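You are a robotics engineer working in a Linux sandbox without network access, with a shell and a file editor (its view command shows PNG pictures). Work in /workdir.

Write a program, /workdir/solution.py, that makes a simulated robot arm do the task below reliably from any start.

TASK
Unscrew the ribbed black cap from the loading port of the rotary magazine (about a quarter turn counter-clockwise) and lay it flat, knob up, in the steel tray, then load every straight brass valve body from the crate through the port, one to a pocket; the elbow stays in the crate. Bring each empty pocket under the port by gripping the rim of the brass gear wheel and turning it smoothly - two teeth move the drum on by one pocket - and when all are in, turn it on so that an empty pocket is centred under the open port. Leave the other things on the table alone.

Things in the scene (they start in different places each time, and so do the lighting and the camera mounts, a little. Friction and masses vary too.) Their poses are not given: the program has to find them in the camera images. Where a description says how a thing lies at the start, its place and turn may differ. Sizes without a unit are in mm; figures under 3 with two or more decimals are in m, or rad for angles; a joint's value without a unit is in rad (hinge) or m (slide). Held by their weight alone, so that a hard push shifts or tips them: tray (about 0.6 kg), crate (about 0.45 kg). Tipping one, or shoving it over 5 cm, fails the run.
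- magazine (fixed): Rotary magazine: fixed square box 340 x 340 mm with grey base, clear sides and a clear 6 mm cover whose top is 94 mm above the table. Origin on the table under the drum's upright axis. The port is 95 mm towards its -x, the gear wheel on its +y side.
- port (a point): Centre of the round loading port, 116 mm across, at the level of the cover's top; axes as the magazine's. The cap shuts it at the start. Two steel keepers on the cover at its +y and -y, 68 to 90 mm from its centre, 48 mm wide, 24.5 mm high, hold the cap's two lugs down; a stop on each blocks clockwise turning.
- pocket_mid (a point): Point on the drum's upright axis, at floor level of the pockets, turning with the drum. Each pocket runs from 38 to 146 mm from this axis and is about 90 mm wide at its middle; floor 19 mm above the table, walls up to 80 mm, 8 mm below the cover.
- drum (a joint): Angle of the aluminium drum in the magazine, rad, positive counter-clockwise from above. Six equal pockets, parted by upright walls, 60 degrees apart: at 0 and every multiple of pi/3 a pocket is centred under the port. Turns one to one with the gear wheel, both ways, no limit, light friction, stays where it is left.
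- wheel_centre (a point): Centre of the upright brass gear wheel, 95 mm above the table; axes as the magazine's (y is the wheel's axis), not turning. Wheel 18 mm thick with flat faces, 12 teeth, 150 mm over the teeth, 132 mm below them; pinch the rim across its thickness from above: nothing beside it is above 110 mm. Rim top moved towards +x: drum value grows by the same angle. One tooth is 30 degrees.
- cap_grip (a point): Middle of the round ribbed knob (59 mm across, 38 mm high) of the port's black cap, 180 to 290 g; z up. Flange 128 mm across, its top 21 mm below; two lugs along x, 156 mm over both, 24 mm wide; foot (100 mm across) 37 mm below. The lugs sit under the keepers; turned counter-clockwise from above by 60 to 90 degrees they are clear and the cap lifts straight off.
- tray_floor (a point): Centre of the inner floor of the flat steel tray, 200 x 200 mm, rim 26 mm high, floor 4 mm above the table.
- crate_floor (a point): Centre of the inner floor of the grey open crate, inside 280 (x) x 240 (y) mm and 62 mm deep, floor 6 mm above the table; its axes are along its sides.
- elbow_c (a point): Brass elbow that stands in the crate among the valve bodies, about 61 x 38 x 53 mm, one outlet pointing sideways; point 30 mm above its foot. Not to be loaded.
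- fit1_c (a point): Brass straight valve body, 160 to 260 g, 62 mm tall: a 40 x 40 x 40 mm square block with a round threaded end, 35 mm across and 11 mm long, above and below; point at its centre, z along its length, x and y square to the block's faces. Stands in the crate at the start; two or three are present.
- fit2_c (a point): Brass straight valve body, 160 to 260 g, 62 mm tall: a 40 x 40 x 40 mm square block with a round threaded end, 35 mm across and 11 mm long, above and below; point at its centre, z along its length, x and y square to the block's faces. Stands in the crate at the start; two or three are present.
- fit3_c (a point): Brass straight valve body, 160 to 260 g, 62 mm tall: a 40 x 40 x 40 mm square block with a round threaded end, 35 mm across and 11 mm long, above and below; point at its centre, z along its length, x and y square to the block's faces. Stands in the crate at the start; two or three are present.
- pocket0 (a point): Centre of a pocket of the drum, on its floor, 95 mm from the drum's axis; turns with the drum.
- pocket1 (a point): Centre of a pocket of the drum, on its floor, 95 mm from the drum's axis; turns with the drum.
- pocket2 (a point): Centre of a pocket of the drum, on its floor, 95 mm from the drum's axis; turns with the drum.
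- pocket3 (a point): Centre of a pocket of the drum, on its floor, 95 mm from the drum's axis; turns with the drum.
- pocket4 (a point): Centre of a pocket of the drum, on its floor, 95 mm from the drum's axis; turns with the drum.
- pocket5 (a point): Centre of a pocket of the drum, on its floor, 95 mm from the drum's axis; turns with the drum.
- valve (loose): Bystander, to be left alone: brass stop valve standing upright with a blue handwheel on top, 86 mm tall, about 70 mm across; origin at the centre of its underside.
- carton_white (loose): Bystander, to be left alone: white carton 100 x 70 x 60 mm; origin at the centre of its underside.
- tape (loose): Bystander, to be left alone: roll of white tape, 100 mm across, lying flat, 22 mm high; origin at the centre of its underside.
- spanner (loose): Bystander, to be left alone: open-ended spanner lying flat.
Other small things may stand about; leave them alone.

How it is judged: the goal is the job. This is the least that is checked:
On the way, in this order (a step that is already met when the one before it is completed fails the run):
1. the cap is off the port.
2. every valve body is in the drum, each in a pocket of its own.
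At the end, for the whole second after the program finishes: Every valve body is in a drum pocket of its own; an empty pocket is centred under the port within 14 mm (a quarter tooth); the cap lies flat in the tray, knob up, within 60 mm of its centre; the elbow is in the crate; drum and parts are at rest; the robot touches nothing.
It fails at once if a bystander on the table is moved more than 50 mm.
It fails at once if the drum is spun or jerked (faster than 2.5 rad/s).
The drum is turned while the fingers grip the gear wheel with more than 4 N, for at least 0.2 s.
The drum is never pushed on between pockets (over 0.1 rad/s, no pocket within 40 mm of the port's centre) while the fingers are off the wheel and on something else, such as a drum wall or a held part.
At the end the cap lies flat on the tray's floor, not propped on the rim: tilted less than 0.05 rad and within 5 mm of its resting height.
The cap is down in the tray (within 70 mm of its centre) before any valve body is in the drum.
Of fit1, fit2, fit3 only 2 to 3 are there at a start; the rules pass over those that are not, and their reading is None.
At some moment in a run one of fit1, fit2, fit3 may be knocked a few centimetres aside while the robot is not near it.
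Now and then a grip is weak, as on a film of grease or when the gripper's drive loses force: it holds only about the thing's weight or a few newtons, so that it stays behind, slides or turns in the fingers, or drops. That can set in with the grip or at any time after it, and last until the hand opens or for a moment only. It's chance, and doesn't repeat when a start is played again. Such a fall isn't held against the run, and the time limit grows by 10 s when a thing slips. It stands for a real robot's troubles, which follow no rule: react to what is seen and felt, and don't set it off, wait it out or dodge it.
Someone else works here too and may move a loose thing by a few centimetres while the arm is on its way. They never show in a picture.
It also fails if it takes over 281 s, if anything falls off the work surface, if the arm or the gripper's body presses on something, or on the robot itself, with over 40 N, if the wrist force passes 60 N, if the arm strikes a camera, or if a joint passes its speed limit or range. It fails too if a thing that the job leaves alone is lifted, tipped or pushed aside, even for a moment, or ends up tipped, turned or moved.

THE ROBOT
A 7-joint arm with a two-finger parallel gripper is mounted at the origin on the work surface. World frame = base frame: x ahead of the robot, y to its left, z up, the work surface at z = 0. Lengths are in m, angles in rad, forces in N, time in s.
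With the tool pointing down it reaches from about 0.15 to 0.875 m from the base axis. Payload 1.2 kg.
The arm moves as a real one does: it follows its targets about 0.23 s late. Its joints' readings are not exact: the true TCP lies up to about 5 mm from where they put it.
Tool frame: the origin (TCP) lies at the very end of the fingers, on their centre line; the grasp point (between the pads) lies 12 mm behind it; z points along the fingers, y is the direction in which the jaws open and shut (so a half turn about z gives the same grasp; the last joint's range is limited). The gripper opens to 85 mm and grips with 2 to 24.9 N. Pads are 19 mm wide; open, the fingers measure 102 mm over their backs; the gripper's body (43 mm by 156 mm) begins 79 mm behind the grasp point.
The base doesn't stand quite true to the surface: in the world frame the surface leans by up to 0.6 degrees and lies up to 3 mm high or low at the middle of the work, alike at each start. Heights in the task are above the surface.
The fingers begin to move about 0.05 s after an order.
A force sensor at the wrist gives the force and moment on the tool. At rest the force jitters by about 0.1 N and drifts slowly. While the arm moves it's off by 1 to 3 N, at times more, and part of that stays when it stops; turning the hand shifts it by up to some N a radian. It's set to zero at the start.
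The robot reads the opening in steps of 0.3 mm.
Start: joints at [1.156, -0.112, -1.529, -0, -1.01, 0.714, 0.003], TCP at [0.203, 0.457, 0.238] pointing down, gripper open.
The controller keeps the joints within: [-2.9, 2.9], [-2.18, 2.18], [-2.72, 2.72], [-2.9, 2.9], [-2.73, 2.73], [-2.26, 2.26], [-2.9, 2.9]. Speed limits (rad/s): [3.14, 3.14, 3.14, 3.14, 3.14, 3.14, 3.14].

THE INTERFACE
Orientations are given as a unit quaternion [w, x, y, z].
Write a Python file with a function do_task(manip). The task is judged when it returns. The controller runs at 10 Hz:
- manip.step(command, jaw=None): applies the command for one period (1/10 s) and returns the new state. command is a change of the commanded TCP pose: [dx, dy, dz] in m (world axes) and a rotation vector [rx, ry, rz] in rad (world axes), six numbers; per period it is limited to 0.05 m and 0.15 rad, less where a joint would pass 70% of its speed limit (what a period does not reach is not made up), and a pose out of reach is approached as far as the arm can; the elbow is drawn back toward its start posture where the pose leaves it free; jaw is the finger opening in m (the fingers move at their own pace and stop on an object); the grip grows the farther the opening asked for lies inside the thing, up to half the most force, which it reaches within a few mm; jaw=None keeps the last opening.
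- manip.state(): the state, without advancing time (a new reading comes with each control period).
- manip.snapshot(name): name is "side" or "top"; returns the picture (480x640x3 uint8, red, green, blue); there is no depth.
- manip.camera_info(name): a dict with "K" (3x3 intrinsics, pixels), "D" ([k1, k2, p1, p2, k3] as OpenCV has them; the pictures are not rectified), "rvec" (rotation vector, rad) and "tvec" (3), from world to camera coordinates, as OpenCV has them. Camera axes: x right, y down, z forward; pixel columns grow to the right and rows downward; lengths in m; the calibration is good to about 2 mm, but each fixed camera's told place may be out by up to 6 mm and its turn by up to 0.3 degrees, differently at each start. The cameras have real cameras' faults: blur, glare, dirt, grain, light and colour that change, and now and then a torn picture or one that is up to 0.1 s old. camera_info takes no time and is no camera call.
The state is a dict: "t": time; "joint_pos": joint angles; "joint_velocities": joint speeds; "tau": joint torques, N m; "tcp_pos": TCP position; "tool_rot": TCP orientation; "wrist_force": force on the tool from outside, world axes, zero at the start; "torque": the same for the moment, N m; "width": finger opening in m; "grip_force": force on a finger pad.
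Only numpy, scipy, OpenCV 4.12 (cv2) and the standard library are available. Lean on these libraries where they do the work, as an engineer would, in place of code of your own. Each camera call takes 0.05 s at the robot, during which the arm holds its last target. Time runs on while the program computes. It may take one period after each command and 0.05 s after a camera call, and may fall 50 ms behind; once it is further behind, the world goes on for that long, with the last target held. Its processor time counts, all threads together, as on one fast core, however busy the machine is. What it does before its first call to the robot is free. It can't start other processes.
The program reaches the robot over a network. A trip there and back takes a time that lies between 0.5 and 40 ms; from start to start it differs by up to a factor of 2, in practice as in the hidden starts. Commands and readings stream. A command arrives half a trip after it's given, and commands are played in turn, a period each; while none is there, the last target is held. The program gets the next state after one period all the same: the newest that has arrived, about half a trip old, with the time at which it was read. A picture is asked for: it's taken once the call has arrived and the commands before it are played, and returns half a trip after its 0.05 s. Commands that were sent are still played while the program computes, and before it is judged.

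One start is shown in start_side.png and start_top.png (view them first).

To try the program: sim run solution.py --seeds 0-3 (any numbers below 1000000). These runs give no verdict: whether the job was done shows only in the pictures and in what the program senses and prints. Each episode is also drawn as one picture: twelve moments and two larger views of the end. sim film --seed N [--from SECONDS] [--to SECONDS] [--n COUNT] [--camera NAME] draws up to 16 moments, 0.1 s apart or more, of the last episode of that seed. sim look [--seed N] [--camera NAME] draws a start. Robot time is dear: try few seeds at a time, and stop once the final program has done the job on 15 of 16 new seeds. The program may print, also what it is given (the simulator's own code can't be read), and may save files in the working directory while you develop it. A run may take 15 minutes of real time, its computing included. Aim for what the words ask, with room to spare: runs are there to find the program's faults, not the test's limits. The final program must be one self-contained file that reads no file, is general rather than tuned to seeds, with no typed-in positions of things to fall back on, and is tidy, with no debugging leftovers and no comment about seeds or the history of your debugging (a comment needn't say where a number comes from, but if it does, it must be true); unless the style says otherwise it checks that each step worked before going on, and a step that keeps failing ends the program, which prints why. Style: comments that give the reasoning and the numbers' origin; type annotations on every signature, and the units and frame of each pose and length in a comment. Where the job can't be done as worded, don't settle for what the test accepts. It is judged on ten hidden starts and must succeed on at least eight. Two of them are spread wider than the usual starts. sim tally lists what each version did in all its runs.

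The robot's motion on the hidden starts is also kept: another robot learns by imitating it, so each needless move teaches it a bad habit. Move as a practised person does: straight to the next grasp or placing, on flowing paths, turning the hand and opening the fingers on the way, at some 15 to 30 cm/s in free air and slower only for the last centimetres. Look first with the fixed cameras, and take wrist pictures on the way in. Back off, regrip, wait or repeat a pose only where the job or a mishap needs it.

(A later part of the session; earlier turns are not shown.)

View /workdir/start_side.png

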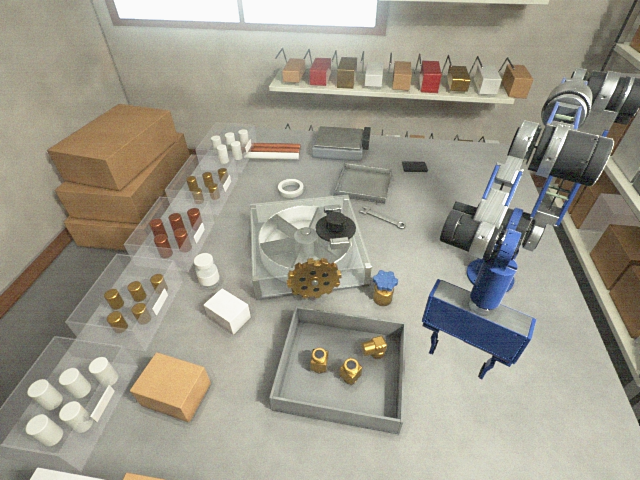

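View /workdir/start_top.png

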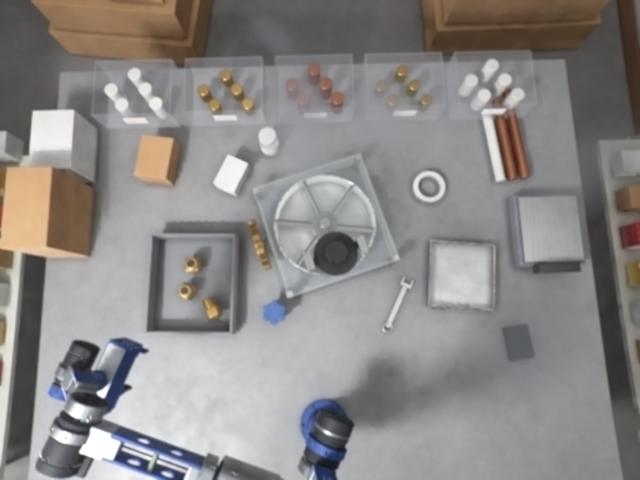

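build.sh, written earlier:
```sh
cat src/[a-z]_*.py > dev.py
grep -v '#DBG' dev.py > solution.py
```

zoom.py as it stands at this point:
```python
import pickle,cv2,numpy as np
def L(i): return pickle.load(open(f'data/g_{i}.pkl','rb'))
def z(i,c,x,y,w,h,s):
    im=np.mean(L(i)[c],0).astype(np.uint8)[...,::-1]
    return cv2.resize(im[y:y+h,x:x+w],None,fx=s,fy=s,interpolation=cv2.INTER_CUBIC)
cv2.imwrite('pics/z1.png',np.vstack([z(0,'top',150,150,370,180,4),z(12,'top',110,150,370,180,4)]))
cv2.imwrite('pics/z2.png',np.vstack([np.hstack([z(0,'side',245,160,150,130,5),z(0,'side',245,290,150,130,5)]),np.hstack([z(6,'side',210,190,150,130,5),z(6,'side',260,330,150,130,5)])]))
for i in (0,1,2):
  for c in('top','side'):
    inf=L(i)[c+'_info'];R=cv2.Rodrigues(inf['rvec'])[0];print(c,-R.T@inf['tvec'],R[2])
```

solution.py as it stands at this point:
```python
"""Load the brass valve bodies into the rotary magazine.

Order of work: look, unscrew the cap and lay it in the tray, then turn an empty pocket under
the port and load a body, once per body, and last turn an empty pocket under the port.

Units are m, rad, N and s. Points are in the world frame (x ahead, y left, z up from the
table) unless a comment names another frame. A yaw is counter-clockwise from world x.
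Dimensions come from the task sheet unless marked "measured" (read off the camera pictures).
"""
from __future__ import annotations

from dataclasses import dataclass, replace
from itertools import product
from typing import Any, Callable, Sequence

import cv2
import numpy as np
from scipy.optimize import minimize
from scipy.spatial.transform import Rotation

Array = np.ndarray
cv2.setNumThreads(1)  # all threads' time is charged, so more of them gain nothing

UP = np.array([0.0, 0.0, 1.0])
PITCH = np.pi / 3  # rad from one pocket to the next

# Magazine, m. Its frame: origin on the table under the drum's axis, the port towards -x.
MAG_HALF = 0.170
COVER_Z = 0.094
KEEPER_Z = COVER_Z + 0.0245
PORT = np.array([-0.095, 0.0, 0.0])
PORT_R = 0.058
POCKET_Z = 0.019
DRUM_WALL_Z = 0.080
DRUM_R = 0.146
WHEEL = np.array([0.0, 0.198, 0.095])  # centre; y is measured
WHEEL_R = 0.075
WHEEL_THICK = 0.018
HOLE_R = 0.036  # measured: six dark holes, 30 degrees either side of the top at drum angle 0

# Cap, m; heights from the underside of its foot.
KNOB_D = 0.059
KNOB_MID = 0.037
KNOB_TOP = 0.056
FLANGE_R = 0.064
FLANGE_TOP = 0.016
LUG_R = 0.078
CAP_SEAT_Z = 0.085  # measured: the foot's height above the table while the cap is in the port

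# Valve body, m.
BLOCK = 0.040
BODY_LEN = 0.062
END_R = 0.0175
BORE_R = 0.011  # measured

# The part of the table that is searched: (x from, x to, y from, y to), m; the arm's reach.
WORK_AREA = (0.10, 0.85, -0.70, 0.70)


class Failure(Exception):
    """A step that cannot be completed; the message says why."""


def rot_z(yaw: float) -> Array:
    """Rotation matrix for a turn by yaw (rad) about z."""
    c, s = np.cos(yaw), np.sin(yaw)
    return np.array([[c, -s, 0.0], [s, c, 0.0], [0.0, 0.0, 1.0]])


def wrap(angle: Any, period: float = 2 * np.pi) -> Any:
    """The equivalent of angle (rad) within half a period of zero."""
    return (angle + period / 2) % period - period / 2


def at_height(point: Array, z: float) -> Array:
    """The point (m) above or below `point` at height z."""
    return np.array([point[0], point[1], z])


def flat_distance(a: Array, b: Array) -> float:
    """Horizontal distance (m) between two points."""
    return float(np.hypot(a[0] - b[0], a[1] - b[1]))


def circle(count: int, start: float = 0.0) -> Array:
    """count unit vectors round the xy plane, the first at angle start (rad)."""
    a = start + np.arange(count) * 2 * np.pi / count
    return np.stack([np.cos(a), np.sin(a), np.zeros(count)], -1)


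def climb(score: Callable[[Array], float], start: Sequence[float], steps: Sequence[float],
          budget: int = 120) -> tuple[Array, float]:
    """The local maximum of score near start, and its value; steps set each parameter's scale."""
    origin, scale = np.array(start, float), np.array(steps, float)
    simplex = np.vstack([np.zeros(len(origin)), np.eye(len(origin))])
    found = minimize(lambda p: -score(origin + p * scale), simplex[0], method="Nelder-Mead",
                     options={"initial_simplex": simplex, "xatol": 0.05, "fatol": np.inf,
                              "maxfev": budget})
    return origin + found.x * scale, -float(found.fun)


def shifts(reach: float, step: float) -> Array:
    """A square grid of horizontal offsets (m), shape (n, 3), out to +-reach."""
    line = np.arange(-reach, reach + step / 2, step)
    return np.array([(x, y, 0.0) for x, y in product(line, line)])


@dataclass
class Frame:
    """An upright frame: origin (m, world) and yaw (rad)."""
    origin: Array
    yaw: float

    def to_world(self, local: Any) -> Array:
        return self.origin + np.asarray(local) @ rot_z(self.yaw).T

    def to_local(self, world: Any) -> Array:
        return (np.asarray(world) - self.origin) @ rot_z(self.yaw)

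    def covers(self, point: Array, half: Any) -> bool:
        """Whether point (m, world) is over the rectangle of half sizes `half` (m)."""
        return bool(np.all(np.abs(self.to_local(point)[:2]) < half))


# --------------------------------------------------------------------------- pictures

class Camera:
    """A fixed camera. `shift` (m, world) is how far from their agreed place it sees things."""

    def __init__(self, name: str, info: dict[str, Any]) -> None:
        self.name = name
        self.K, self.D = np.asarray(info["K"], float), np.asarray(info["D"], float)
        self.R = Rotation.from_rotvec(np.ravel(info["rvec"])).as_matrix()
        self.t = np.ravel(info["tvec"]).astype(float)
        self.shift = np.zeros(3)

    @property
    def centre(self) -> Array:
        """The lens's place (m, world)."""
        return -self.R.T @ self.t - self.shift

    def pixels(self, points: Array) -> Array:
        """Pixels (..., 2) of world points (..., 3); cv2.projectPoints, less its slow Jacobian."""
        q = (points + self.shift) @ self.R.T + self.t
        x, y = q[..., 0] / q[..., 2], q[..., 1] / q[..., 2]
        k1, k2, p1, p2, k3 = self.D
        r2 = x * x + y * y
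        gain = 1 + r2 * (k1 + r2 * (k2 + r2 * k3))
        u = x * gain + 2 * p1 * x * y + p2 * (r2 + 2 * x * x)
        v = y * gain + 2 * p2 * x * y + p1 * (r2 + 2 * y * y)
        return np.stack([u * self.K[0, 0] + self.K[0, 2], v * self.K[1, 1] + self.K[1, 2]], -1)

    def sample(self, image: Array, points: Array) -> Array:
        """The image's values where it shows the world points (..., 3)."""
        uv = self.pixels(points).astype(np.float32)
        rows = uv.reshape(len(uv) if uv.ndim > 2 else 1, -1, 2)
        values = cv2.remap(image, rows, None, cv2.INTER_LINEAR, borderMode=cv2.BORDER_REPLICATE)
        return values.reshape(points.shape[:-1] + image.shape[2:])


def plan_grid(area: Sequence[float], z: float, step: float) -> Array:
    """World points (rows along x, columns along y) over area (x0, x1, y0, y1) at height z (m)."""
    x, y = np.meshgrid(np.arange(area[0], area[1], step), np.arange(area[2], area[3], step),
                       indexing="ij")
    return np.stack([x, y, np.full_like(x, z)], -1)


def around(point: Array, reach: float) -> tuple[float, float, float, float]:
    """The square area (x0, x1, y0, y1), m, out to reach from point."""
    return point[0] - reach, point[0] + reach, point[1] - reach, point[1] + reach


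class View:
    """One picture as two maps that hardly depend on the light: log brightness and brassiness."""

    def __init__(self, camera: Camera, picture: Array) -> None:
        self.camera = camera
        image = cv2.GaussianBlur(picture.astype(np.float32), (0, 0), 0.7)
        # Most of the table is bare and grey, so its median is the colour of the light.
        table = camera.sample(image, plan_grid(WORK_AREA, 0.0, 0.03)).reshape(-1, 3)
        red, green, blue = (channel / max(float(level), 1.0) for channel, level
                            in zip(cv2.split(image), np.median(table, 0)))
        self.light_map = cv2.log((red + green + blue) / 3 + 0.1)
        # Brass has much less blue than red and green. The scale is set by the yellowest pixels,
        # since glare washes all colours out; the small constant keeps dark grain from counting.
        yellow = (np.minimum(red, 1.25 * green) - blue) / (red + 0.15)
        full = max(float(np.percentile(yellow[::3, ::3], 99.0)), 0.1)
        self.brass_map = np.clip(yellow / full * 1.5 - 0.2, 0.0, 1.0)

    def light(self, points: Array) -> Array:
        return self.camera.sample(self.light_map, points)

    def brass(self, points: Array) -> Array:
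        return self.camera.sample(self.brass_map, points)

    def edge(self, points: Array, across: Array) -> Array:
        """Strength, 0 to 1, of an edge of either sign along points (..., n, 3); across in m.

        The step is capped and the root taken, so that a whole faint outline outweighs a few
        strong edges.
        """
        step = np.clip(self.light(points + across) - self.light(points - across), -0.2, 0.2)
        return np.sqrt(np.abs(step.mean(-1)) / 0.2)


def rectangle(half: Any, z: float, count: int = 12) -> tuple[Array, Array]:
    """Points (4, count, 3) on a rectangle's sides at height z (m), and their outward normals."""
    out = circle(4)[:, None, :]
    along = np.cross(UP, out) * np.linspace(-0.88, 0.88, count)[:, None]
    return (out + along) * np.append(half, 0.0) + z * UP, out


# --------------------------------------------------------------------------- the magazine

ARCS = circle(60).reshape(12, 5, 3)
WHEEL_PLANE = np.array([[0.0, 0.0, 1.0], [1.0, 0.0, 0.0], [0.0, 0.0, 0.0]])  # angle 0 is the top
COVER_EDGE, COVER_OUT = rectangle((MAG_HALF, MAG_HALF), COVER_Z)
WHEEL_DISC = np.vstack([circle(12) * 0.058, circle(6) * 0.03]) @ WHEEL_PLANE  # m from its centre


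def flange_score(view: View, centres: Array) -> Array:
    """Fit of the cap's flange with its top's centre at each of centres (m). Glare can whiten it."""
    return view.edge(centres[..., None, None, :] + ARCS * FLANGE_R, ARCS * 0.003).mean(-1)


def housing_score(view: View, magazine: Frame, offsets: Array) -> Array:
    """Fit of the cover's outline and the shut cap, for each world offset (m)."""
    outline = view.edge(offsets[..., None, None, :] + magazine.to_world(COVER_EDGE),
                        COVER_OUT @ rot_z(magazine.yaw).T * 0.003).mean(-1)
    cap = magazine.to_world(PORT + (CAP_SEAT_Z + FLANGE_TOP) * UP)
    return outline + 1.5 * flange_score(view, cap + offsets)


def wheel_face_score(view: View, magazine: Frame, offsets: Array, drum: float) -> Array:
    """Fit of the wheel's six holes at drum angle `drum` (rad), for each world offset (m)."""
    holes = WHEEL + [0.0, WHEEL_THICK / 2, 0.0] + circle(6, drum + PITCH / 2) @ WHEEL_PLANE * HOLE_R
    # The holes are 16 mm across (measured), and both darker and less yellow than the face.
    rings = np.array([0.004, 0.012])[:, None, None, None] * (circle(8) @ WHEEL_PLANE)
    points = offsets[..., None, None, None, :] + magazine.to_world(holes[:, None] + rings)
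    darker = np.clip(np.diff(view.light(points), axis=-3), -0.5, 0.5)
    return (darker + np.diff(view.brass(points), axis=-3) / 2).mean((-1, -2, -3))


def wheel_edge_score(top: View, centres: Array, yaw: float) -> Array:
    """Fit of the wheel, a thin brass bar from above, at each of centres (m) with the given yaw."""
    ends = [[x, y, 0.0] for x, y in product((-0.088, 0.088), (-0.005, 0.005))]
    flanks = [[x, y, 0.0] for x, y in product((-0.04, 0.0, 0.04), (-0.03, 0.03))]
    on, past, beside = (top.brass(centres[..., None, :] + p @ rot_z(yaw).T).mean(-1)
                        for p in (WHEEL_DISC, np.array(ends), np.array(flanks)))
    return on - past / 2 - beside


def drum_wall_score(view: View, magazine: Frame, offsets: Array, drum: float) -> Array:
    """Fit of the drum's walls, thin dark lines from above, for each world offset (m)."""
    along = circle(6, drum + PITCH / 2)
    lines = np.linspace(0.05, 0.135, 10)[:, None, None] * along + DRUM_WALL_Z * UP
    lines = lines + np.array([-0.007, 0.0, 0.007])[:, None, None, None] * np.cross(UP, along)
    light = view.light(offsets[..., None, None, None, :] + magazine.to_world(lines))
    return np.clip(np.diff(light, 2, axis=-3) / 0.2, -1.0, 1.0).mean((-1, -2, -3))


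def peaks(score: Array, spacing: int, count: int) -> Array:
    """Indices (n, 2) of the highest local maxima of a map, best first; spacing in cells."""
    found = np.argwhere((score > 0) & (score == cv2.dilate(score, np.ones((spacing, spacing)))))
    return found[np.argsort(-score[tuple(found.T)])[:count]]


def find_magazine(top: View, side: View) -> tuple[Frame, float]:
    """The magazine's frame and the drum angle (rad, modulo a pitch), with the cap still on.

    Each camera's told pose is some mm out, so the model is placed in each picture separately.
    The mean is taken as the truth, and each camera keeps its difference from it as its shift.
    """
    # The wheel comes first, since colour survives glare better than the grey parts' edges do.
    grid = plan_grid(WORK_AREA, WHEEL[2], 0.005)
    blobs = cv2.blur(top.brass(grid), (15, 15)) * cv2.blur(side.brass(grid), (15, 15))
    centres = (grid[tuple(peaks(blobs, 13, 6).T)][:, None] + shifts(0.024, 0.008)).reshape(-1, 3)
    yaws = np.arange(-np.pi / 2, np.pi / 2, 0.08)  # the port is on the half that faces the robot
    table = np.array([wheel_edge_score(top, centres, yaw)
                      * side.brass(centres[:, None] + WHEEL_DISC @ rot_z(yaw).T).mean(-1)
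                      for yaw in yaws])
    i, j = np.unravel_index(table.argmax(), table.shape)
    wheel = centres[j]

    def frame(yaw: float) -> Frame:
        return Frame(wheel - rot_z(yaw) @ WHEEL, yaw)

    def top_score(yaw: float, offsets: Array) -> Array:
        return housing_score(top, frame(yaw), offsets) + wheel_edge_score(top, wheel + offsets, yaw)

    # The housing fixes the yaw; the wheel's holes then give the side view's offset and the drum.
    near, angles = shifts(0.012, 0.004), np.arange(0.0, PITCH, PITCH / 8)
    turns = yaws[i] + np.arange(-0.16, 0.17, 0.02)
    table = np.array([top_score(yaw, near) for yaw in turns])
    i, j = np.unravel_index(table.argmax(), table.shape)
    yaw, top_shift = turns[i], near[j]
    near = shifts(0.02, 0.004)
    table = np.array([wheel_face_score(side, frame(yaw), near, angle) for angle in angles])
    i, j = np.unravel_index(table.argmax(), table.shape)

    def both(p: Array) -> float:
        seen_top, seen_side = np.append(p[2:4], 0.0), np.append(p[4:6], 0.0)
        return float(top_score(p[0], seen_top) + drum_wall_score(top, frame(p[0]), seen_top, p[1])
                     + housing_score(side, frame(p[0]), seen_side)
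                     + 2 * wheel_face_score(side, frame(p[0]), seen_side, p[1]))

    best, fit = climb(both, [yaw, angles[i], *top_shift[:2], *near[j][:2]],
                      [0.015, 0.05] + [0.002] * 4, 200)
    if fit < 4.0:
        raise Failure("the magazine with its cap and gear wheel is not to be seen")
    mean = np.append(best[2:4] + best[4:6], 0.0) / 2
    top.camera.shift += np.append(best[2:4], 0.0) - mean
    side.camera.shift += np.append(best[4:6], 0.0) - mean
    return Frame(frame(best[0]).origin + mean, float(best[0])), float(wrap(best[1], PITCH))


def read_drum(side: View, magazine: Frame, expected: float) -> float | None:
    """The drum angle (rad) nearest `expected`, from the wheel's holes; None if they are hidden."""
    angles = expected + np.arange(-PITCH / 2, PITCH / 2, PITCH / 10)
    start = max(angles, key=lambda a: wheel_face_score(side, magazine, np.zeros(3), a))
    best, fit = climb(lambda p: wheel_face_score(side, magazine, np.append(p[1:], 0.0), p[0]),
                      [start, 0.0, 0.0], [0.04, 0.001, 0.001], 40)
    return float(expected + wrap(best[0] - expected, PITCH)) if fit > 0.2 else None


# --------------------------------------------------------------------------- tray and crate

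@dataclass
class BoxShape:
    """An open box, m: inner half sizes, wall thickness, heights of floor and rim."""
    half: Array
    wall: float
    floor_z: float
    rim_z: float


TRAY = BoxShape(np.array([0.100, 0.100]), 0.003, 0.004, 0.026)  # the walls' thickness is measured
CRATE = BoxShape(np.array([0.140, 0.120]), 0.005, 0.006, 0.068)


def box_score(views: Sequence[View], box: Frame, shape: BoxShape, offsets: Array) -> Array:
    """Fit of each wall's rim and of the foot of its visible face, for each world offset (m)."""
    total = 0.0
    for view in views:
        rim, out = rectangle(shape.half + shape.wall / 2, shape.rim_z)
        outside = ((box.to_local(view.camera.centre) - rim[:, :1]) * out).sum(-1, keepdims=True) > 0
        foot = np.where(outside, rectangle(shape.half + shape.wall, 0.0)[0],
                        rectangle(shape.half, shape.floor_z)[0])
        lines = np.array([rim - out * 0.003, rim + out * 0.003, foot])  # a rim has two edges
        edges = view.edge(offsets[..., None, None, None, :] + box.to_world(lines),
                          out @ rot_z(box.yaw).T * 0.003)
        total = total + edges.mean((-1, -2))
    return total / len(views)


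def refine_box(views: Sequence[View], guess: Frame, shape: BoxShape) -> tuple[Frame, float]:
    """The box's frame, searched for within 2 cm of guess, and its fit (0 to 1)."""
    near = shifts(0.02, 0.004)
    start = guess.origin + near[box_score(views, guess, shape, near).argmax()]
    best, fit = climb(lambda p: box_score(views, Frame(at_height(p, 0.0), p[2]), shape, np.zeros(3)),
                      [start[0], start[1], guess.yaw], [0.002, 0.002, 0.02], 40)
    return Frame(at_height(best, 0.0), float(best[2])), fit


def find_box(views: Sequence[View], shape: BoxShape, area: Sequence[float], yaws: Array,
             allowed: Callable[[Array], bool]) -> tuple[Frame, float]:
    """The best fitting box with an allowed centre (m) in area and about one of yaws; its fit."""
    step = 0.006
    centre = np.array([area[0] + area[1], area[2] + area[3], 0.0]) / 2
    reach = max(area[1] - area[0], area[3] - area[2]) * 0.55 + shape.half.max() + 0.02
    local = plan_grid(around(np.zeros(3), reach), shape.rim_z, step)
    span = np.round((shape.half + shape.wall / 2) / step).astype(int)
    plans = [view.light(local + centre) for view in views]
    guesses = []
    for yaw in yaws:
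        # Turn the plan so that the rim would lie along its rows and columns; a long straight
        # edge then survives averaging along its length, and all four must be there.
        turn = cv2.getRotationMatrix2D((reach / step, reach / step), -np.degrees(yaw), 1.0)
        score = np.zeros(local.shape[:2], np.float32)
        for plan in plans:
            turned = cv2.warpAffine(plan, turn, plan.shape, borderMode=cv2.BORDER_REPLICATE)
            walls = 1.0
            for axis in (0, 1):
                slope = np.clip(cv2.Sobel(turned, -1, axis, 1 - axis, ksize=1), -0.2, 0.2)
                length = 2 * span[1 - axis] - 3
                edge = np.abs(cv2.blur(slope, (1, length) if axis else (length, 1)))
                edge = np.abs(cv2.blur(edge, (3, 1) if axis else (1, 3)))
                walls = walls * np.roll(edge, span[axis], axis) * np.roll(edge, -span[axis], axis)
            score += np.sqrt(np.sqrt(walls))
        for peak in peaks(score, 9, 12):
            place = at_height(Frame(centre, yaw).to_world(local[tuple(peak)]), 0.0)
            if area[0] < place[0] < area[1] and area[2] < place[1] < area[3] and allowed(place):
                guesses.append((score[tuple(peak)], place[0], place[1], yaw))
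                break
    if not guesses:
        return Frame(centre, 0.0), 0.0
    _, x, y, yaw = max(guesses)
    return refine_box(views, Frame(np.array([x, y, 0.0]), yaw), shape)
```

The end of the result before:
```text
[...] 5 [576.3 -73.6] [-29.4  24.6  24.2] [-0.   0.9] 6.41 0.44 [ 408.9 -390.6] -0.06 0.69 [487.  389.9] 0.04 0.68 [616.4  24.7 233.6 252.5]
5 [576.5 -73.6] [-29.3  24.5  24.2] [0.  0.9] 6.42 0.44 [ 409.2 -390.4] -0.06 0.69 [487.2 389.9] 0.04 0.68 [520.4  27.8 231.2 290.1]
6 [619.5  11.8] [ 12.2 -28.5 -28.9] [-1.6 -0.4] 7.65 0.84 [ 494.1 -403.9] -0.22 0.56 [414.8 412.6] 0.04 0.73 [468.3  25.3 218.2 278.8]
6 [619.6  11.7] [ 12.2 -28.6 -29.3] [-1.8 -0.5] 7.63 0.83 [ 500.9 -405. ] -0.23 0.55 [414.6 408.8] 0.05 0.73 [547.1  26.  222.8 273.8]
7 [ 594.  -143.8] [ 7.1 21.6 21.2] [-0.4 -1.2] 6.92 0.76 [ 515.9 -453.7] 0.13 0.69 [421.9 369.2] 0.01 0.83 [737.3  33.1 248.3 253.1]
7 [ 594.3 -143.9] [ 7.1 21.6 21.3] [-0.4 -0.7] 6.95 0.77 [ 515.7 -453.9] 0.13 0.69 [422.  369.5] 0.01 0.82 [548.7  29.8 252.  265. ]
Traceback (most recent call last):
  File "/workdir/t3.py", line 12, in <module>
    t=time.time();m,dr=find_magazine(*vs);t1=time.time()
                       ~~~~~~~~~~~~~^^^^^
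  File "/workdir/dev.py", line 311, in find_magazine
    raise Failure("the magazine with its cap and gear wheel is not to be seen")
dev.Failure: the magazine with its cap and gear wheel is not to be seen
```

```bash
cd /workdir; cat > t4.py <<'E'
from dev import *
import pickle
def L(i): return pickle.load(open(f'data/g_{i}.pkl','rb'))
np.set_printoptions(precision=3,suppress=True,linewidth=200)
for i in range(16):
    d=L(i);top,side=vs=[View(Camera(c,d[c+'_info']),d[c][0]) for c in('top','side')]
    grid = plan_grid(WORK_AREA, WHEEL[2], 0.005)
    blobs = cv2.blur(top.brass(grid), (15, 15)) * cv2.blur(side.brass(grid), (15, 15))
    pk=grid[tuple(peaks(blobs, 13, 6).T)]
    if i==8: print(pk)
    centres = (pk[:, None] + shifts(0.024, 0.008)).reshape(-1, 3)
    yaws = np.arange(-np.pi / 2, np.pi / 2, 0.08)
    table = np.array([wheel_edge_score(top, centres, yaw)* side.brass(centres[:, None] + WHEEL_DISC @ rot_z(yaw).T).mean(-1) for yaw in yaws])
    a,b=np.unravel_index(table.argmax(), table.shape)
    print(i,centres[b],centres[b]-pk[b//49],np.degrees(yaws[a]).round(1),table.max(0).reshape(-1,49).max(1))
E
python3 t4.py
```

```text
0 [0.536 0.096 0.095] [0.016 0.016 0.   ] 6.3 [0.223 0.951 0.062 0.064 0.339 0.197]
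1 [0.569 0.235 0.095] [0.024 0.    0.   ] -7.5 [0.427 0.803 0.158 0.326 0.041 0.007]
2 [0.608 0.157 0.095] [ 0.008 -0.008  0.   ] 1.7 [0.252 0.826 0.225 0.158 0.038 0.043]
3 [0.545 0.115 0.095] [0. 0. 0.] 29.2 [0.273 0.985 0.014 0.266 0.147 0.011]
4 [0.513 0.103 0.095] [0.008 0.008 0.   ] 10.8 [0.319 0.008 0.93  0.353 0.035 0.064]
5 [0.673 0.105 0.095] [0.008 0.    0.   ] -25.8 [0.961 0.069 0.045 0.12  0.246 0.154]
6 [0.573 0.208 0.095] [0.008 0.008 0.   ] 20.0 [0.191 0.898 0.061 0.032 0.181 0.001]
7 [0.572 0.048 0.095] [-0.008  0.008  0.   ] 6.3 [0.36  0.939 0.388 0.036 0.246 0.041]
[[0.765 0.47  0.095]
 [0.77  0.47  0.095]
 [0.785 0.47  0.095]
 [0.785 0.475 0.095]
 [0.78  0.475 0.095]
 [0.78  0.47  0.095]]
8 [0.78  0.499 0.095] [0.    0.024 0.   ] 1.7 [0.28  0.281 0.279 0.41  0.427 0.283]
9 [0.678 0.005 0.095] [0.008 0.    0.   ] -25.8 [0.447 0.94  0.07  0.274 0.262 0.223]
10 [0.573 0.111 0.095] [0.008 0.016 0.   ] 1.7 [0.261 0.946 0.231 0.046 0.147 0.179]
11 [0.518 0.078 0.095] [0.008 0.008 0.   ] 15.4 [0.367 0.222 0.938 0.039 0.058 0.302]
12 [0.486 0.253 0.095] [0.016 0.008 0.   ] 20.0 [0.384 0.881 0.053 0.315 0.166 0.102]
13 [0.562 0.108 0.095] [-0.008  0.008  0.   ] -7.5 [0.438 0.92  0.517 0.047 0.265 0.002]
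14 [0.586 0.143 0.095] [0.016 0.008 0.   ] 10.8 [0.116 0.687 0.063 0.224 0.116 0.147]
15 [0.791 0.509 0.095] [-0.024  0.024  0.   ] -2.9 [0.265 0.298 0.192 0.158 0.31  0.306]
```

```bash
cd /workdir; python3 - <<'E'
p='src/b_vision.py';s=open(p).read()
s=s.replace('''    blobs = cv2.blur(top.brass(grid), (15, 15)) * cv2.blur(side.brass(grid), (15, 15))
''','''    thin = cv2.morphologyEx(top.brass(grid), cv2.MORPH_TOPHAT, np.ones((11, 11)))  # no cartons
    blobs = cv2.GaussianBlur(thin, (0, 0), 5) * cv2.GaussianBlur(side.brass(grid), (0, 0), 5)
''').replace("np.arange(-0.16, 0.17, 0.02)","np.arange(-0.25, 0.26, 0.025)").replace("peaks(blobs, 13, 6)","peaks(blobs, 13, 4)").replace("near, angles = shifts(0.012, 0.004)","near, angles = shifts(0.015, 0.005)")
open(p,'w').write(s)
E
sh build.sh; python3 t3.py
```

```text
0 [ 554.7 -107. ] [ 6.5 15.2 15.8] [-2.5  6.1] 7.47 0.77 [ 469.8 -422. ] 0.10 0.57 [482.7 364.3] -0.01 0.80 [475.2  22.7 233.5 269.9]
0 [ 554.7 -106.9] [ 6.5 15.1 15.7] [-2.5  6.1] 7.46 0.77 [ 469.5 -421.6] 0.10 0.57 [482.6 364.4] -0.01 0.79 [489.5  26.4 219.  261.7]
1 [546.2  28.4] [-3.8 23.9 23.9] [3.9 0.1] 7.14 0.81 [ 415.  -370.8] 0.18 0.70 [450.6 432.4] -0.06 0.80 [595.2  34.6 247.8 279.1]
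1 [546.3  28.2] [-3.7 23.9 23.8] [3.8 0.1] 7.14 0.81 [ 415.2 -370.8] 0.18 0.70 [450.6 432.4] -0.06 0.80 [575.2  31.1 226.2 264.2]
2 [602.4 -46.5] [-3.9 27.1 27.4] [-0.3 -2.8] 7.07 0.72 [ 424.2 -361.4] -0.01 0.72 [528.8 341.6] 0.02 0.84 [597.2  24.4 228.2 253.8]
2 [602.7 -46.2] [-3.8 26.8 27.5] [-0.3 -2.6] 7.08 0.72 [ 423.9 -361.6] -0.01 0.72 [528.6 341.7] 0.02 0.84 [477.6  32.5 186.4 268.5]
3 [620.3 -61. ] [ 25.5 -25.7 -26.2] [-0.2 -0.3] 7.00 0.73 [ 545.  -452.2] 0.08 0.74 [403.1 327.5] 0.08 0.81 [788.7  29.3 220.8 238.8]
3 [620.  -60.9] [ 25.3 -25.5 -26. ] [ 0.1 -0.1] 6.99 0.72 [ 545.2 -452.6] 0.08 0.74 [403.9 327.6] 0.07 0.80 [775.5  32.4 257.7 252.7]
4 [535.8 -91.7] [  6.8 -16.8 -16.4] [-3.2 -1.3] 7.21 0.70 [ 572.  -447.3] -0.01 0.70 [602.7 278.7] -0.02 0.68 [597.5  26.2 233.4 264.8]
4 [535.6 -91.8] [  6.8 -16.7 -15.9] [-2.9 -1.1] 7.12 0.66 [ 572.  -447.4] -0.01 0.70 [598.3 279.1] -0.02 0.71 [510.1  25.2 241.5 273.1]
5 [576.3 -73.3] [-29.3  24.5  24.1] [0.3 0.6] 6.41 0.44 [ 409.3 -390.4] -0.07 0.69 [483.4 389.4] 0.05 0.68 [555.6  20.3 226.8 268.8]
5 [576.6 -73.6] [-29.1  24.2  23.8] [-0.  1.] 6.42 0.44 [ 409.  -390.5] -0.06 0.69 [487.1 390. ] 0.04 0.68 [470.7  23.  208.3 262.5]
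6 [619.7  11.4] [ 12.3 -28.7 -29.2] [-2.  -0.6] 7.65 0.84 [ 501.7 -405.7] -0.22 0.55 [414.6 404.1] 0.05 0.73 [549.4  25.9 219.  258.3]
6 [619.9  11.6] [ 12.5 -28.9 -29.4] [-2.4 -0.6] 7.62 0.83 [ 504.7 -405.4] -0.21 0.56 [414.2 408.8] 0.05 0.72 [590.2  30.1 221.7 273. ]
7 [ 596.6 -143.5] [ 8.1 20.6 20.6] [-2.3 -0.6] 6.94 0.76 [ 515.6 -454.2] 0.12 0.69 [416.6 369.4] 0.01 0.83 [565.8  26.  234.8 270.2]
7 [ 596.6 -143.6] [ 8.  20.7 20.8] [-2.1 -0.7] 6.94 0.77 [ 515.5 -454. ] 0.12 0.70 [416.7 369.4] 0.01 0.83 [670.9  31.7 250.5 277.6]
8 [557.7 -99.8] [17.  28.8 28.5] [1.4 2.8] 7.01 0.60 [ 561.5 -413.7] 0.37 0.66 [524.9 377.1] -1.59 0.68 [623.5  26.  257.2 266.8]
8 [557.8 -99.5] [17.  28.7 28.3] [1.4 2.7] 7.00 0.60 [ 561.2 -413.7] 0.37 0.67 [524.9 377.2] -1.59 0.68 [589.7  28.9 214.7 269. ]
9 [ 598.5 -178.5] [-22.4  18.1  18.2] [ 2.7 -5.2] 6.43 0.58 [ 383.7 -452.9] 0.00 0.63 [485.9 237.1] 0.05 0.70 [519.3  29.7 248.6 250.9]
9 [ 598.6 -178.2] [-22.7  18.1  18.1] [ 2.9 -5.2] 6.46 0.58 [ 383.  -452.9] 0.02 0.62 [493.2 237.5] 0.04 0.70 [529.1  28.7 213.  268.3]
10 [579.7 -91.2] [ 1.  18.7 18.8] [-0.1 -3.9] 7.22 0.70 [ 549.6 -380. ] -0.00 0.64 [510.4 300.2] 0.06 0.75 [629.6  25.9 239.  266.9]
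10 [579.6 -90.9] [ 1.  18.5 18.5] [-0.3 -3.6] 7.23 0.71 [ 549.8 -379.9] -0.00 0.64 [510.6 300.1] 0.07 0.74 [676.4  32.8 226.2 270.5]
11 [ 564.4 -115.4] [ 11.3 -16.6 -17.2] [-7.   2.4] 6.75 0.72 [ 529.4 -421.1] 0.18 0.60 [406.6 330.3] 0.06 0.65 [631.9  29.1 218.8 269.9]
11 [ 564.4 -115.4] [ 11.3 -16.7 -17. ] [-7.   2.5] 6.73 0.72 [ 529.5 -421.3] 0.18 0.60 [403.9 332.3] 0.05 0.62 [584.   36.3 257.5 268.7]
12 [549.9  60.1] [ 19.8 -21.9 -21.8] [-1.   1.9] 6.98 0.82 [ 485.  -307.5] 0.02 0.76 [474.6 469.5] -0.01 0.59 [660.7  25.8 224.7 277.4]
12 [550.   60.2] [ 19.9 -21.9 -21.8] [-1.1  1.9] 6.96 0.81 [ 485.1 -307.6] 0.01 0.76 [475. 479.] -0.01 0.60 [657.2  32.3 237.7 291.1]
13 [547.7 -91.4] [-1.6 16.  16.4] [4.  2.5] 7.11 0.78 [ 518.5 -406.3] -0.13 0.57 [448.4 305.6] -0.01 0.76 [493.5  29.1 211.2 252.8]
13 [547.8 -91.3] [-1.5 16.  16.4] [4.1 2.6] 7.10 0.78 [ 518.4 -406.4] -0.13 0.57 [448.5 305.7] -0.01 0.76 [566.4  32.5 239.2 258.8]
14 [614.9 -55.8] [ 6.5 24.  24.7] [-5.6  3.8] 6.08 0.56 [ 401.2 -370.6] -0.10 0.77 [457.5 318.7] 0.01 0.66 [715.5  27.1 229.6 265. ]
14 [614.3 -56. ] [ 5.4 25.5 25.5] [-2.6  3.7] 6.29 0.57 [ 400.1 -370.4] -0.11 0.77 [499.3 315.8] -0.01 0.77 [613.7  32.5 248.3 262.2]
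15 [ 586.4 -149.6] [-8.7 20.1 19.2] [2.2 0.4] 6.20 0.59 [ 398.7 -449.5] 0.13 0.70 [385.1 342.5] 0.06 0.82 [594.5  29.6 244.3 263.1]
15 [ 586.5 -149.6] [-8.7 20.2 19.3] [2.2 0.4] 6.19 0.59 [ 398.7 -449.6] 0.13 0.70 [385.2 342.4] 0.06 0.82 [608.8  28.6 221.1 256.5]
```

```bash
cd /workdir; python3 - <<'E'
p='src/b_vision.py';s=open(p).read()
a=s.index("def refine_box");b=s.index("def find_box")
s=s[:a]+'''def refine_box(views: Sequence[View], box: Frame, shape: BoxShape) -> tuple[Frame, float]:
    """The box's frame, searched for within 5 cm of `box`, and its fit (0 to 1)."""
    # Each pair of walls answers only to a shift across it, so two line searches cover the plane.
    for reach in (0.05, 0.015):
        for axis in (0, 1):
            line = np.arange(-reach, reach, 0.0025)[:, None] * rot_z(box.yaw)[:, axis]
            box = Frame(box.origin + line[box_score(views, box, shape, line).argmax()], box.yaw)
        box = max((Frame(box.origin, box.yaw + turn) for turn in np.arange(-2, 3) * reach * 0.6),
                  key=lambda turned: box_score(views, turned, shape, np.zeros(3)))
    return box, float(box_score(views, box, shape, np.zeros(3)))


'''+s[b:]
s=s.replace('''    _, x, y, yaw = max(guesses)
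    return refine_box(views, Frame(np.array([x, y, 0.0]), yaw), shape)
''','''    fits = [refine_box(views, Frame(np.array([x, y, 0.0]), yaw), shape)
            for _, x, y, yaw in sorted(guesses)[-4:]]
    return max(fits, key=lambda fit: fit[1])
''')
s=s.replace('''    best, fit = climb(both, [yaw, angles[i], *top_shift[:2], *near[j][:2]],
                      [0.015, 0.05] + [0.002] * 4, 200)
''','''    best = np.array([yaw, angles[i], *top_shift[:2], *near[j][:2]])
    for _ in range(2):  # a fresh simplex frees the search where six parameters stall it
        best, fit = climb(both, best, [0.015, 0.05] + [0.002] * 4, 110)
''')
s+='''# --------------------------------------------------------------------------- brass parts

def cuboid(low: Sequence[float], high: Sequence[float]) -> Array:
    """The eight corners (m) of an axis-aligned box."""
    return np.array(list(product(*zip(low, high))))


def cylinder(radius: float, low: float, high: float) -> Array:
    """Points (m) on the two end circles of a cylinder along z."""
    return np.vstack([circle(14) * radius + z * UP for z in (low, high)])


@dataclass
class Shape:
    """A part's outline as convex solids (m, about its resting point), and its dark bore if shown."""
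    name: str
    solids: list[Array]
    period: float  # rad of yaw after which it looks the same
    bore: Array | None = None


Z_TO_X = [2, 1, 0]  # swaps the axes of a shape, which lays it along x
BODY = [cuboid([-BLOCK / 2] * 3, [BLOCK / 2] * 3), cylinder(END_R, -BODY_LEN / 2, BODY_LEN / 2)]
STANDING = Shape("standing", [solid + BODY_LEN / 2 * UP for solid in BODY], np.pi / 2,
                 circle(14) * BORE_R + BODY_LEN * UP)
LYING = Shape("lying", [solid[:, Z_TO_X] + BLOCK / 2 * UP for solid in BODY], np.pi)
ELBOW = Shape("elbow", [cylinder(0.018, 0.0, 0.022),  # measured, within its 61 x 38 x 53 mm
                        cuboid([-0.016, -0.016, 0.020], [0.016, 0.016, 0.053]),
                        cylinder(0.016, 0.0, 0.042)[:, Z_TO_X] + 0.036 * UP], 2 * np.pi)


@dataclass
class Part:
    """A brass part: its shape, the frame of its resting point (m, world) and its fit (to 1)."""
    shape: Shape
    frame: Frame
    fit: float

    def solids(self) -> list[Array]:
        return [self.frame.to_world(solid) for solid in self.shape.solids]


def fill_hull(image: Array, pixels: Array, value: float) -> None:
    """Paint the convex hull of pixels (n, 2) into image, to a sixteenth of a pixel."""
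    hull = cv2.convexHull(np.round(pixels * 16).astype(np.int32))
    cv2.fillConvexPoly(image, hull, value, cv2.LINE_8, 4)


class Evidence:
    """A view's vote on each pixel: 1 for brass, -1 for none, 0 where the line of sight is cut."""
    ZOOM = 3  # outlines are drawn this much finer than the picture

    def __init__(self, view: View, hiding: Sequence[Array], window: Array | None = None) -> None:
        """hiding: convex solids (m) in the way; window: an opening (m) that must be seen through."""
        self.camera = view.camera
        self.seen = np.full(view.brass_map.shape, float(window is None), np.float32)
        if window is not None:
            fill_hull(self.seen, self.camera.pixels(window), 1.0)
        self.votes = (2 * view.brass_map - 1) * self.seen
        self.blank(hiding)

    def blank(self, solids: Sequence[Array]) -> None:
        for solid, image in product(solids, (self.seen, self.votes)):
            fill_hull(image, self.camera.pixels(solid), 0.0)

    def scorer(self, near: Array) -> Callable[[Shape, Frame], tuple[float, float]]:
        """A function giving the votes for a part close to `near` (m), and its pixels in sight."""
        middle, half = np.round(self.camera.pixels(near + 0.03 * UP)), 30
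        corner = middle - half
        votes, seen = (cv2.resize(cv2.getRectSubPix(image, (2 * half + 1,) * 2, tuple(middle)), None,
                                  fx=self.ZOOM, fy=self.ZOOM) for image in (self.votes, self.seen))

        def score(shape: Shape, frame: Frame) -> tuple[float, float]:
            layers = shape.solids + ([] if shape.bore is None else [shape.bore])
            pixels = (self.camera.pixels(frame.to_world(np.vstack(layers))) - corner + 0.5) * self.ZOOM - 0.5
            mask, first = np.zeros(votes.shape, np.float32), 0
            for layer in layers:
                fill_hull(mask, pixels[first:first + len(layer)], float(layer is not shape.bore))
                first += len(layer)
            return float(np.vdot(mask, votes)), float(np.vdot(mask, seen))

        return score


def fit_part(evidence: Sequence[Evidence], shape: Shape, near: Array, yaw: float | None = None) -> Part:
    """The best pose of shape resting close to `near` (m); all yaws are tried unless one is given."""
    scorers = [e.scorer(near) for e in evidence]

    def tally(p: Array) -> Array:
        frame = Frame(at_height(p, near[2]), p[2])
        return np.sum([score(shape, frame) for score in scorers], 0)

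    # The spot that is given is the middle of the outline, which the elbow's foot is not under.
    middle = at_height(np.vstack(shape.solids).mean(0), 0.0)
    if yaw is None:
        starts = [np.append((near - rot_z(a) @ middle)[:2], a) for a in np.arange(0, shape.period, 0.39)]
    else:
        starts = [np.append(near[:2], yaw)]
    best, _ = climb(lambda p: tally(p)[0], max(starts, key=lambda p: tally(p)[0]), [0.003, 0.003, 0.2], 45)
    if yaw is None:
        turned = [best + [0.0, 0.0, turn] for turn in np.linspace(0, np.pi / 2, 8, endpoint=False)]
        best, _ = climb(lambda p: tally(p)[0], max(turned, key=lambda p: tally(p)[0]), [0.001, 0.001, 0.1], 25)
    votes, seen = tally(best)
    part = Part(shape, Frame(at_height(best, near[2]), float(best[2])), votes / max(seen, 1.0))
    part.votes = votes  #DBG
    return part


def brass_spots(evidence: Sequence[Evidence], area: Sequence[float], z: float) -> Array:
    """Places (n, 3), m, at height z where every view allows a part-sized piece of brass."""
    grid = plan_grid(area, z + 0.03, 0.004)
    maps = [cv2.GaussianBlur(e.camera.sample(e.votes, grid), (0, 0), 2.5) for e in evidence]
    found = grid[tuple(peaks(np.where(np.min(maps, 0) > -0.5, np.sum(maps, 0) + 0.2, 0.0).astype(np.float32), 9, 8).T)]
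    return found - 0.03 * UP


'''
open(p,'w').write(s)
E
sh build.sh; cat > t5.py <<'E'
from dev import *
import pickle,time,sys
def L(i): return pickle.load(open(f'data/g_{i}.pkl','rb'))
np.set_printoptions(precision=1,suppress=True,linewidth=200)
tiles=[]
for i in range(16):
    d=L(i);k=0
    vs=[View(Camera(c,d[c+'_info']),d[c][k]) for c in('top','side')]
    m,dr=find_magazine(*vs)
    wheel=[m.to_world(WHEEL+cylinder(WHEEL_R+.004,-.014,.014)[:,[0,2,1]])]
    sp=brass_spots([Evidence(v,wheel) for v in vs],WORK_AREA,.006)
    sp=[s for s in sp if s[0]<.72]
    t=time.time()
    cr,cs=find_box(vs,CRATE,around(sp[0],.13),np.arange(-np.pi/2,np.pi/2,0.09),lambda p:True)
    tray,ts=find_box(vs,TRAY,(0.2,0.75,-0.6,0.6),np.arange(-np.pi/4,np.pi/4,0.09),lambda p:flat_distance(p,m.origin)>0.26 and flat_distance(p,cr.origin)>.2)
    print(i,np.degrees([m.yaw,dr]),cr.origin*1e3,'%.2f %.2f'%(cr.yaw,cs),tray.origin*1e3,'%.2f %.2f'%(tray.yaw,ts),len(sp),time.time()-t)
    win=cr.to_world(cuboid([*-CRATE.half,.068],[*CRATE.half,.068]))
    ev=[Evidence(v,wheel,win) for v in vs]
    parts=[]
    for s in brass_spots(ev,around(cr.origin,.17),.006):
        t=time.time();f=[fit_part(ev,sh,s) for sh in (STANDING,LYING,ELBOW)];b=max(f,key=lambda p:p.votes);parts.append(b)
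        sg=[fit_part([e],b.shape,s) for e in ev]
        print('    ',b.shape.name,b.frame.origin[:2]*1e3,np.degrees(b.frame.yaw).round(),['%.2f %d'%(p.fit,p.votes) for p in f],[((p.frame.origin-b.frame.origin)[:2]*1e3,np.degrees(wrap(p.frame.yaw-b.frame.yaw,b.shape.period)).round().item()) for p in sg],round(time.time()-t,2))
    ims=[]
    for v in vs:
        c=v.camera;S=3 if c.name=='top' else 2.5;u=c.pixels(cr.origin+.04*UP)
        im=cv2.resize(d[c.name][k],None,fx=S,fy=S,interpolation=cv2.INTER_CUBIC)
        for P in [s for p in parts for s in p.solids()]+[win]:
            cv2.polylines(im,[cv2.convexHull(np.round(((c.pixels(P)+.5)*S-.5)*16).astype(np.int32))],True,(0,255,0),1,cv2.LINE_AA,4)
        ims.append(cv2.getRectSubPix(im,(330,330),tuple(u*S)))
    tiles.append(np.hstack(ims))
cv2.imwrite('pics/z1.png',np.vstack([np.hstack([tiles[j] for j in r]) for r in ((0,1,2),(4,5,8),(9,11,12),(13,14,15))])[...,::-1])
E
python3 t5.py | sed 's/array//g'
```

```text
0 [ 6.5 15.2] [481.9 363.6   0. ] -0.01 0.78 [ 474.3 -429.4    0. ] 0.08 0.58 3 0.6087450981140137
     elbow [421.4 338.9] 354.0 ['0.67 3551', '0.62 4647', '0.82 5414'] [(([ 0.7, -1.2]), -4.0), (([0.2, 1.5]), -1.0)] 0.25
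     standing [548.1 297.9] 26.0 ['0.60 2927', '0.32 2131', '0.41 2361'] [(([ 2.2, -0.5]), 1.0), (([-0.4,  0.1]), -4.0)] 0.26
     standing [533.4 416.8] 46.0 ['0.59 3320', '0.25 1969', '0.32 2240'] [(([2. , 0.9]), 13.0), (([-0.1,  0.1]), 1.0)] 0.22
     standing [431.  419.3] 101.0 ['0.60 3295', '0.27 2066', '0.32 2195'] [(([ 1. , -0.2]), 4.0), (([-0.4, -0.3]), -2.0)] 0.22
     standing [311.9 533.6] 0.0 ['0.00 0', '0.00 0', '0.00 0'] [(([0., 0.]), 0.0), (([0., 0.]), 0.0)] 0.21
     standing [651.9 533.6] 0.0 ['0.00 0', '0.00 0', '0.00 0'] [(([0., 0.]), 0.0), (([0., 0.]), 0.0)] 0.19
     standing [311.9 193.6] 0.0 ['0.00 0', '0.00 0', '0.00 0'] [(([0., 0.]), 0.0), (([0., 0.]), 0.0)] 0.21
     standing [555.9 533.6] 0.0 ['0.00 0', '0.00 0', '0.00 0'] [(([0., 0.]), 0.0), (([0., 0.]), 0.0)] 0.21
1 [-3.7 23.8] [450.4 432.6   0. ] -0.06 0.80 [ 414.5 -370.     0. ] 0.17 0.68 5 0.5817825794219971
     elbow [409.6 482.6] 160.0 ['0.74 4951', '0.65 6320', '0.89 7475'] [(([-0.3,  0.7]), -7.0), (([ 0. , -0.4]), -0.0)] 0.24
     standing [514.4 379.2] 5.0 ['0.70 3868', '0.40 3088', '0.48 3205'] [(([0.8, 5. ]), -2.0), (([-0.1, -0.7]), 1.0)] 0.24
     standing [370.4 392.7] 6.0 ['0.73 4227', '0.42 3356', '0.47 3352'] [(([-0.1,  2. ]), 5.0), (([ 0.5, -0.6]), -2.0)] 0.27
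     standing [505.5 464.8] 44.0 ['0.74 4654', '0.37 3283', '0.45 3535'] [(([2.1, 2.8]), -4.0), (([-0. , -0.7]), 0.0)] 0.27
     standing [616.4 602.6] 0.0 ['0.00 0', '0.00 0', '0.00 0'] [(([0., 0.]), 0.0), (([0., 0.]), 0.0)] 0.2
     standing [280.4 602.6] 0.0 ['0.00 0', '0.00 0', '0.00 0'] [(([0., 0.]), 0.0), (([0., 0.]), 0.0)] 0.2
     standing [280.4 262.6] 0.0 ['0.00 0', '0.00 0', '0.00 0'] [(([0., 0.]), 0.0), (([0., 0.]), 0.0)] 0.21
     standing [619.4 262.6] 67.0 ['0.00 0', '0.00 0', '0.00 0'] [(([-3.,  0.]), 23.0), (([0., 0.]), 0.0)] 0.22
2 [-4.  27.2] [528.5 342.2   0. ] 0.02 0.83 [ 423.9 -361.4    0. ] -0.01 0.72 3 0.5747621059417725
     standing [611.7 282.7] 57.0 ['0.82 4048', '0.54 3587', '0.63 3644'] [(([-0.6,  0.2]), 9.0), (([ 0.3, -0.2]), -3.0)] 0.25
     standing [602.9 407.5] 26.0 ['0.86 4496', '0.56 4119', '0.61 3999'] [(([-0. ,  8.8]), -21.0), (([-0. , -0.7]), -1.0)] 0.23
     elbow [460.6 275.6] 351.0 ['0.72 3468', '0.68 4696', '0.85 5230'] [(([-0.4, -2.2]), 11.0), (([ 0.4, -0.1]), -1.0)] 0.26
     standing [508.2 371.3] 72.0 ['0.80 4201', '0.50 3649', '0.57 3599'] [(([-0.5,  2.8]), 6.0), (([ 0.2, -0.4]), -2.0)] 0.26
     standing [358.5 512.2] 0.0 ['0.00 0', '0.00 0', '0.00 0'] [(([0., 0.]), 0.0), (([0., 0.]), 0.0)] 0.2
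     standing [698.5 512.2] 0.0 ['0.00 0', '0.00 0', '0.00 0'] [(([0., 0.]), 0.0), (([0., 0.]), 0.0)] 0.23
     standing [410.5 512.2] 0.0 ['0.00 0', '0.00 0', '0.00 0'] [(([0., 0.]), 0.0), (([0., 0.]), 0.0)] 0.22
     standing [458.5 512.2] 0.0 ['0.00 0', '0.00 0', '0.00 0'] [(([0., 0.]), 0.0), (([0., 0.]), 0.0)] 0.2
3 [ 25.3 -25.5] [403.6 327.6   0. ] 0.08 0.80 [ 544.7 -452.5    0. ] 0.08 0.74 4 0.5772159099578857
     elbow [375.2 387.6] 315.0 ['0.74 4254', '0.73 5949', '0.90 6587'] [(([-0., -1.]), -1.0), (([-0.2,  0.3]), 1.0)] 0.26
     standing [499.8 269.2] 87.0 ['0.83 4061', '0.56 3711', '0.60 3532'] [(([3.4, 0.4]), 6.0), (([-0.7, -0.2]), -2.0)] 0.23
     standing [416.3 278.3] 22.0 ['0.73 3688', '0.45 3094', '0.52 3142'] [(([1.4, 0.8]), 0.0), (([-0.6,  0.1]), 0.0)] 0.23
     standing [233.6 493.6] 0.0 ['0.00 0', '0.00 0', '0.00 0'] [(([0., 0.]), 0.0), (([0., 0.]), 0.0)] 0.21
     standing [249.6 493.6] 0.0 ['0.00 0', '0.00 0', '0.00 0'] [(([0., 0.]), 0.0), (([0., 0.]), 0.0)] 0.2
     standing [245.6 493.6] 0.0 ['0.00 0', '0.00 0', '0.00 0'] [(([0., 0.]), 0.0), (([0., 0.]), 0.0)] 0.2
     standing [241.6 493.6] 0.0 ['0.00 0', '0.00 0', '0.00 0'] [(([0., 0.]), 0.0), (([0., 0.]), 0.0)] 0.18
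     standing [237.6 493.6] 0.0 ['0.00 0', '0.00 0', '0.00 0'] [(([0., 0.]), 0.0), (([0., 0.]), 0.0)] 0.2
4 [  6.7 -16.6] [663.9 550.9   0. ] 1.41 0.42 [ 571.6 -442.8    0. ] -0.01 0.71 6 0.5458638668060303
     lying [619.8 568.6] 187.0 ['0.95 6655', '0.93 9615', '0.93 8471'] [(([ 14. , -11.8]), -2.0), (([-3.4, -2.4]), -6.0)] 0.22
     lying [658.8 595.7] 15.0 ['0.91 6878', '0.91 9890', '0.89 8486'] [(([ 7.1, 11.9]), -16.0), (([11.7, -1.8]), 66.0)] 0.24
     lying [656.4 590.7] 9.0 ['0.89 6535', '0.92 9821', '0.92 8528'] [(([17.5, -7.9]), -12.0), (([18.1, -6. ]), 77.0)] 0.24
     lying [634.8 717.8] 118.0 ['0.61 4889', '0.59 7060', '0.70 7060'] [(([-27.3,   1. ]), 68.0), (([ 1.6, -1.9]), -12.0)] 0.25
     standing [493.9 532.9] 0.0 ['0.00 0', '0.00 0', '0.00 0'] [(([0., 0.]), 0.0), (([0., 0.]), 0.0)] 0.18
     standing [493.9 536.9] 0.0 ['0.00 0', '0.00 0', '0.00 0'] [(([0., 0.]), 0.0), (([0., 0.]), 0.0)] 0.19
     standing [493.9 540.9] 0.0 ['0.00 0', '0.00 0', '0.00 0'] [(([0., 0.]), 0.0), (([0., 0.]), 0.0)] 0.18
     standing [493.9 544.9] 0.0 ['0.00 0', '0.00 0', '0.00 0'] [(([0., 0.]), 0.0), (([0., 0.]), 0.0)] 0.21
5 [-29.3  24.4] [485.1 390.4   0. ] 0.05 0.68 [ 408.9 -389.9    0. ] -0.05 0.69 3 0.5550692081451416
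     elbow [522.2 353.4] 342.0 ['0.65 3436', '0.61 4678', '0.82 5605'] [(([-1.3,  0.8]), -2.0), (([ 0.2, -0. ]), -0.0)] 0.24
     standing [551.4 452.7] 16.0 ['0.68 3934', '0.37 3055', '0.44 3098'] [(([0., 3.]), -14.0), (([-0. , -0.7]), 0.0)] 0.26
     standing [409.1 332.8] 60.0 ['0.64 3384', '0.33 2380', '0.40 2439'] [(([-0. ,  1.3]), -7.0), (([ 0.4, -0.5]), 3.0)] 0.25
     standing [315.1 560.4] 0.0 ['0.00 0', '0.00 0', '0.00 0'] [(([0., 0.]), 0.0), (([0., 0.]), 0.0)] 0.21
     standing [335.1 560.4] 0.0 ['0.00 0', '0.00 0', '0.00 0'] [(([0., 0.]), 0.0), (([0., 0.]), 0.0)] 0.17
     standing [319.1 560.4] 0.0 ['0.00 0', '0.00 0', '0.00 0'] [(([0., 0.]), 0.0), (([0., 0.]), 0.0)] 0.2
     standing [323.1 560.4] 0.0 ['0.00 0', '0.00 0', '0.00 0'] [(([0., 0.]), 0.0), (([0., 0.]), 0.0)] 0.22
     standing [327.1 560.4] 0.0 ['0.00 0', '0.00 0', '0.00 0'] [(([0., 0.]), 0.0), (([0., 0.]), 0.0)] 0.19
Traceback (most recent call last):
  File "/workdir/t5.py", line 14, in <module>
    cr,cs=find_box(vs,CRATE,around(sp[0],.13),np.arange(-np.pi/2,np.pi/2,0.09),lambda p:True)
                                   ~~^^^
IndexError: list index out of range
```

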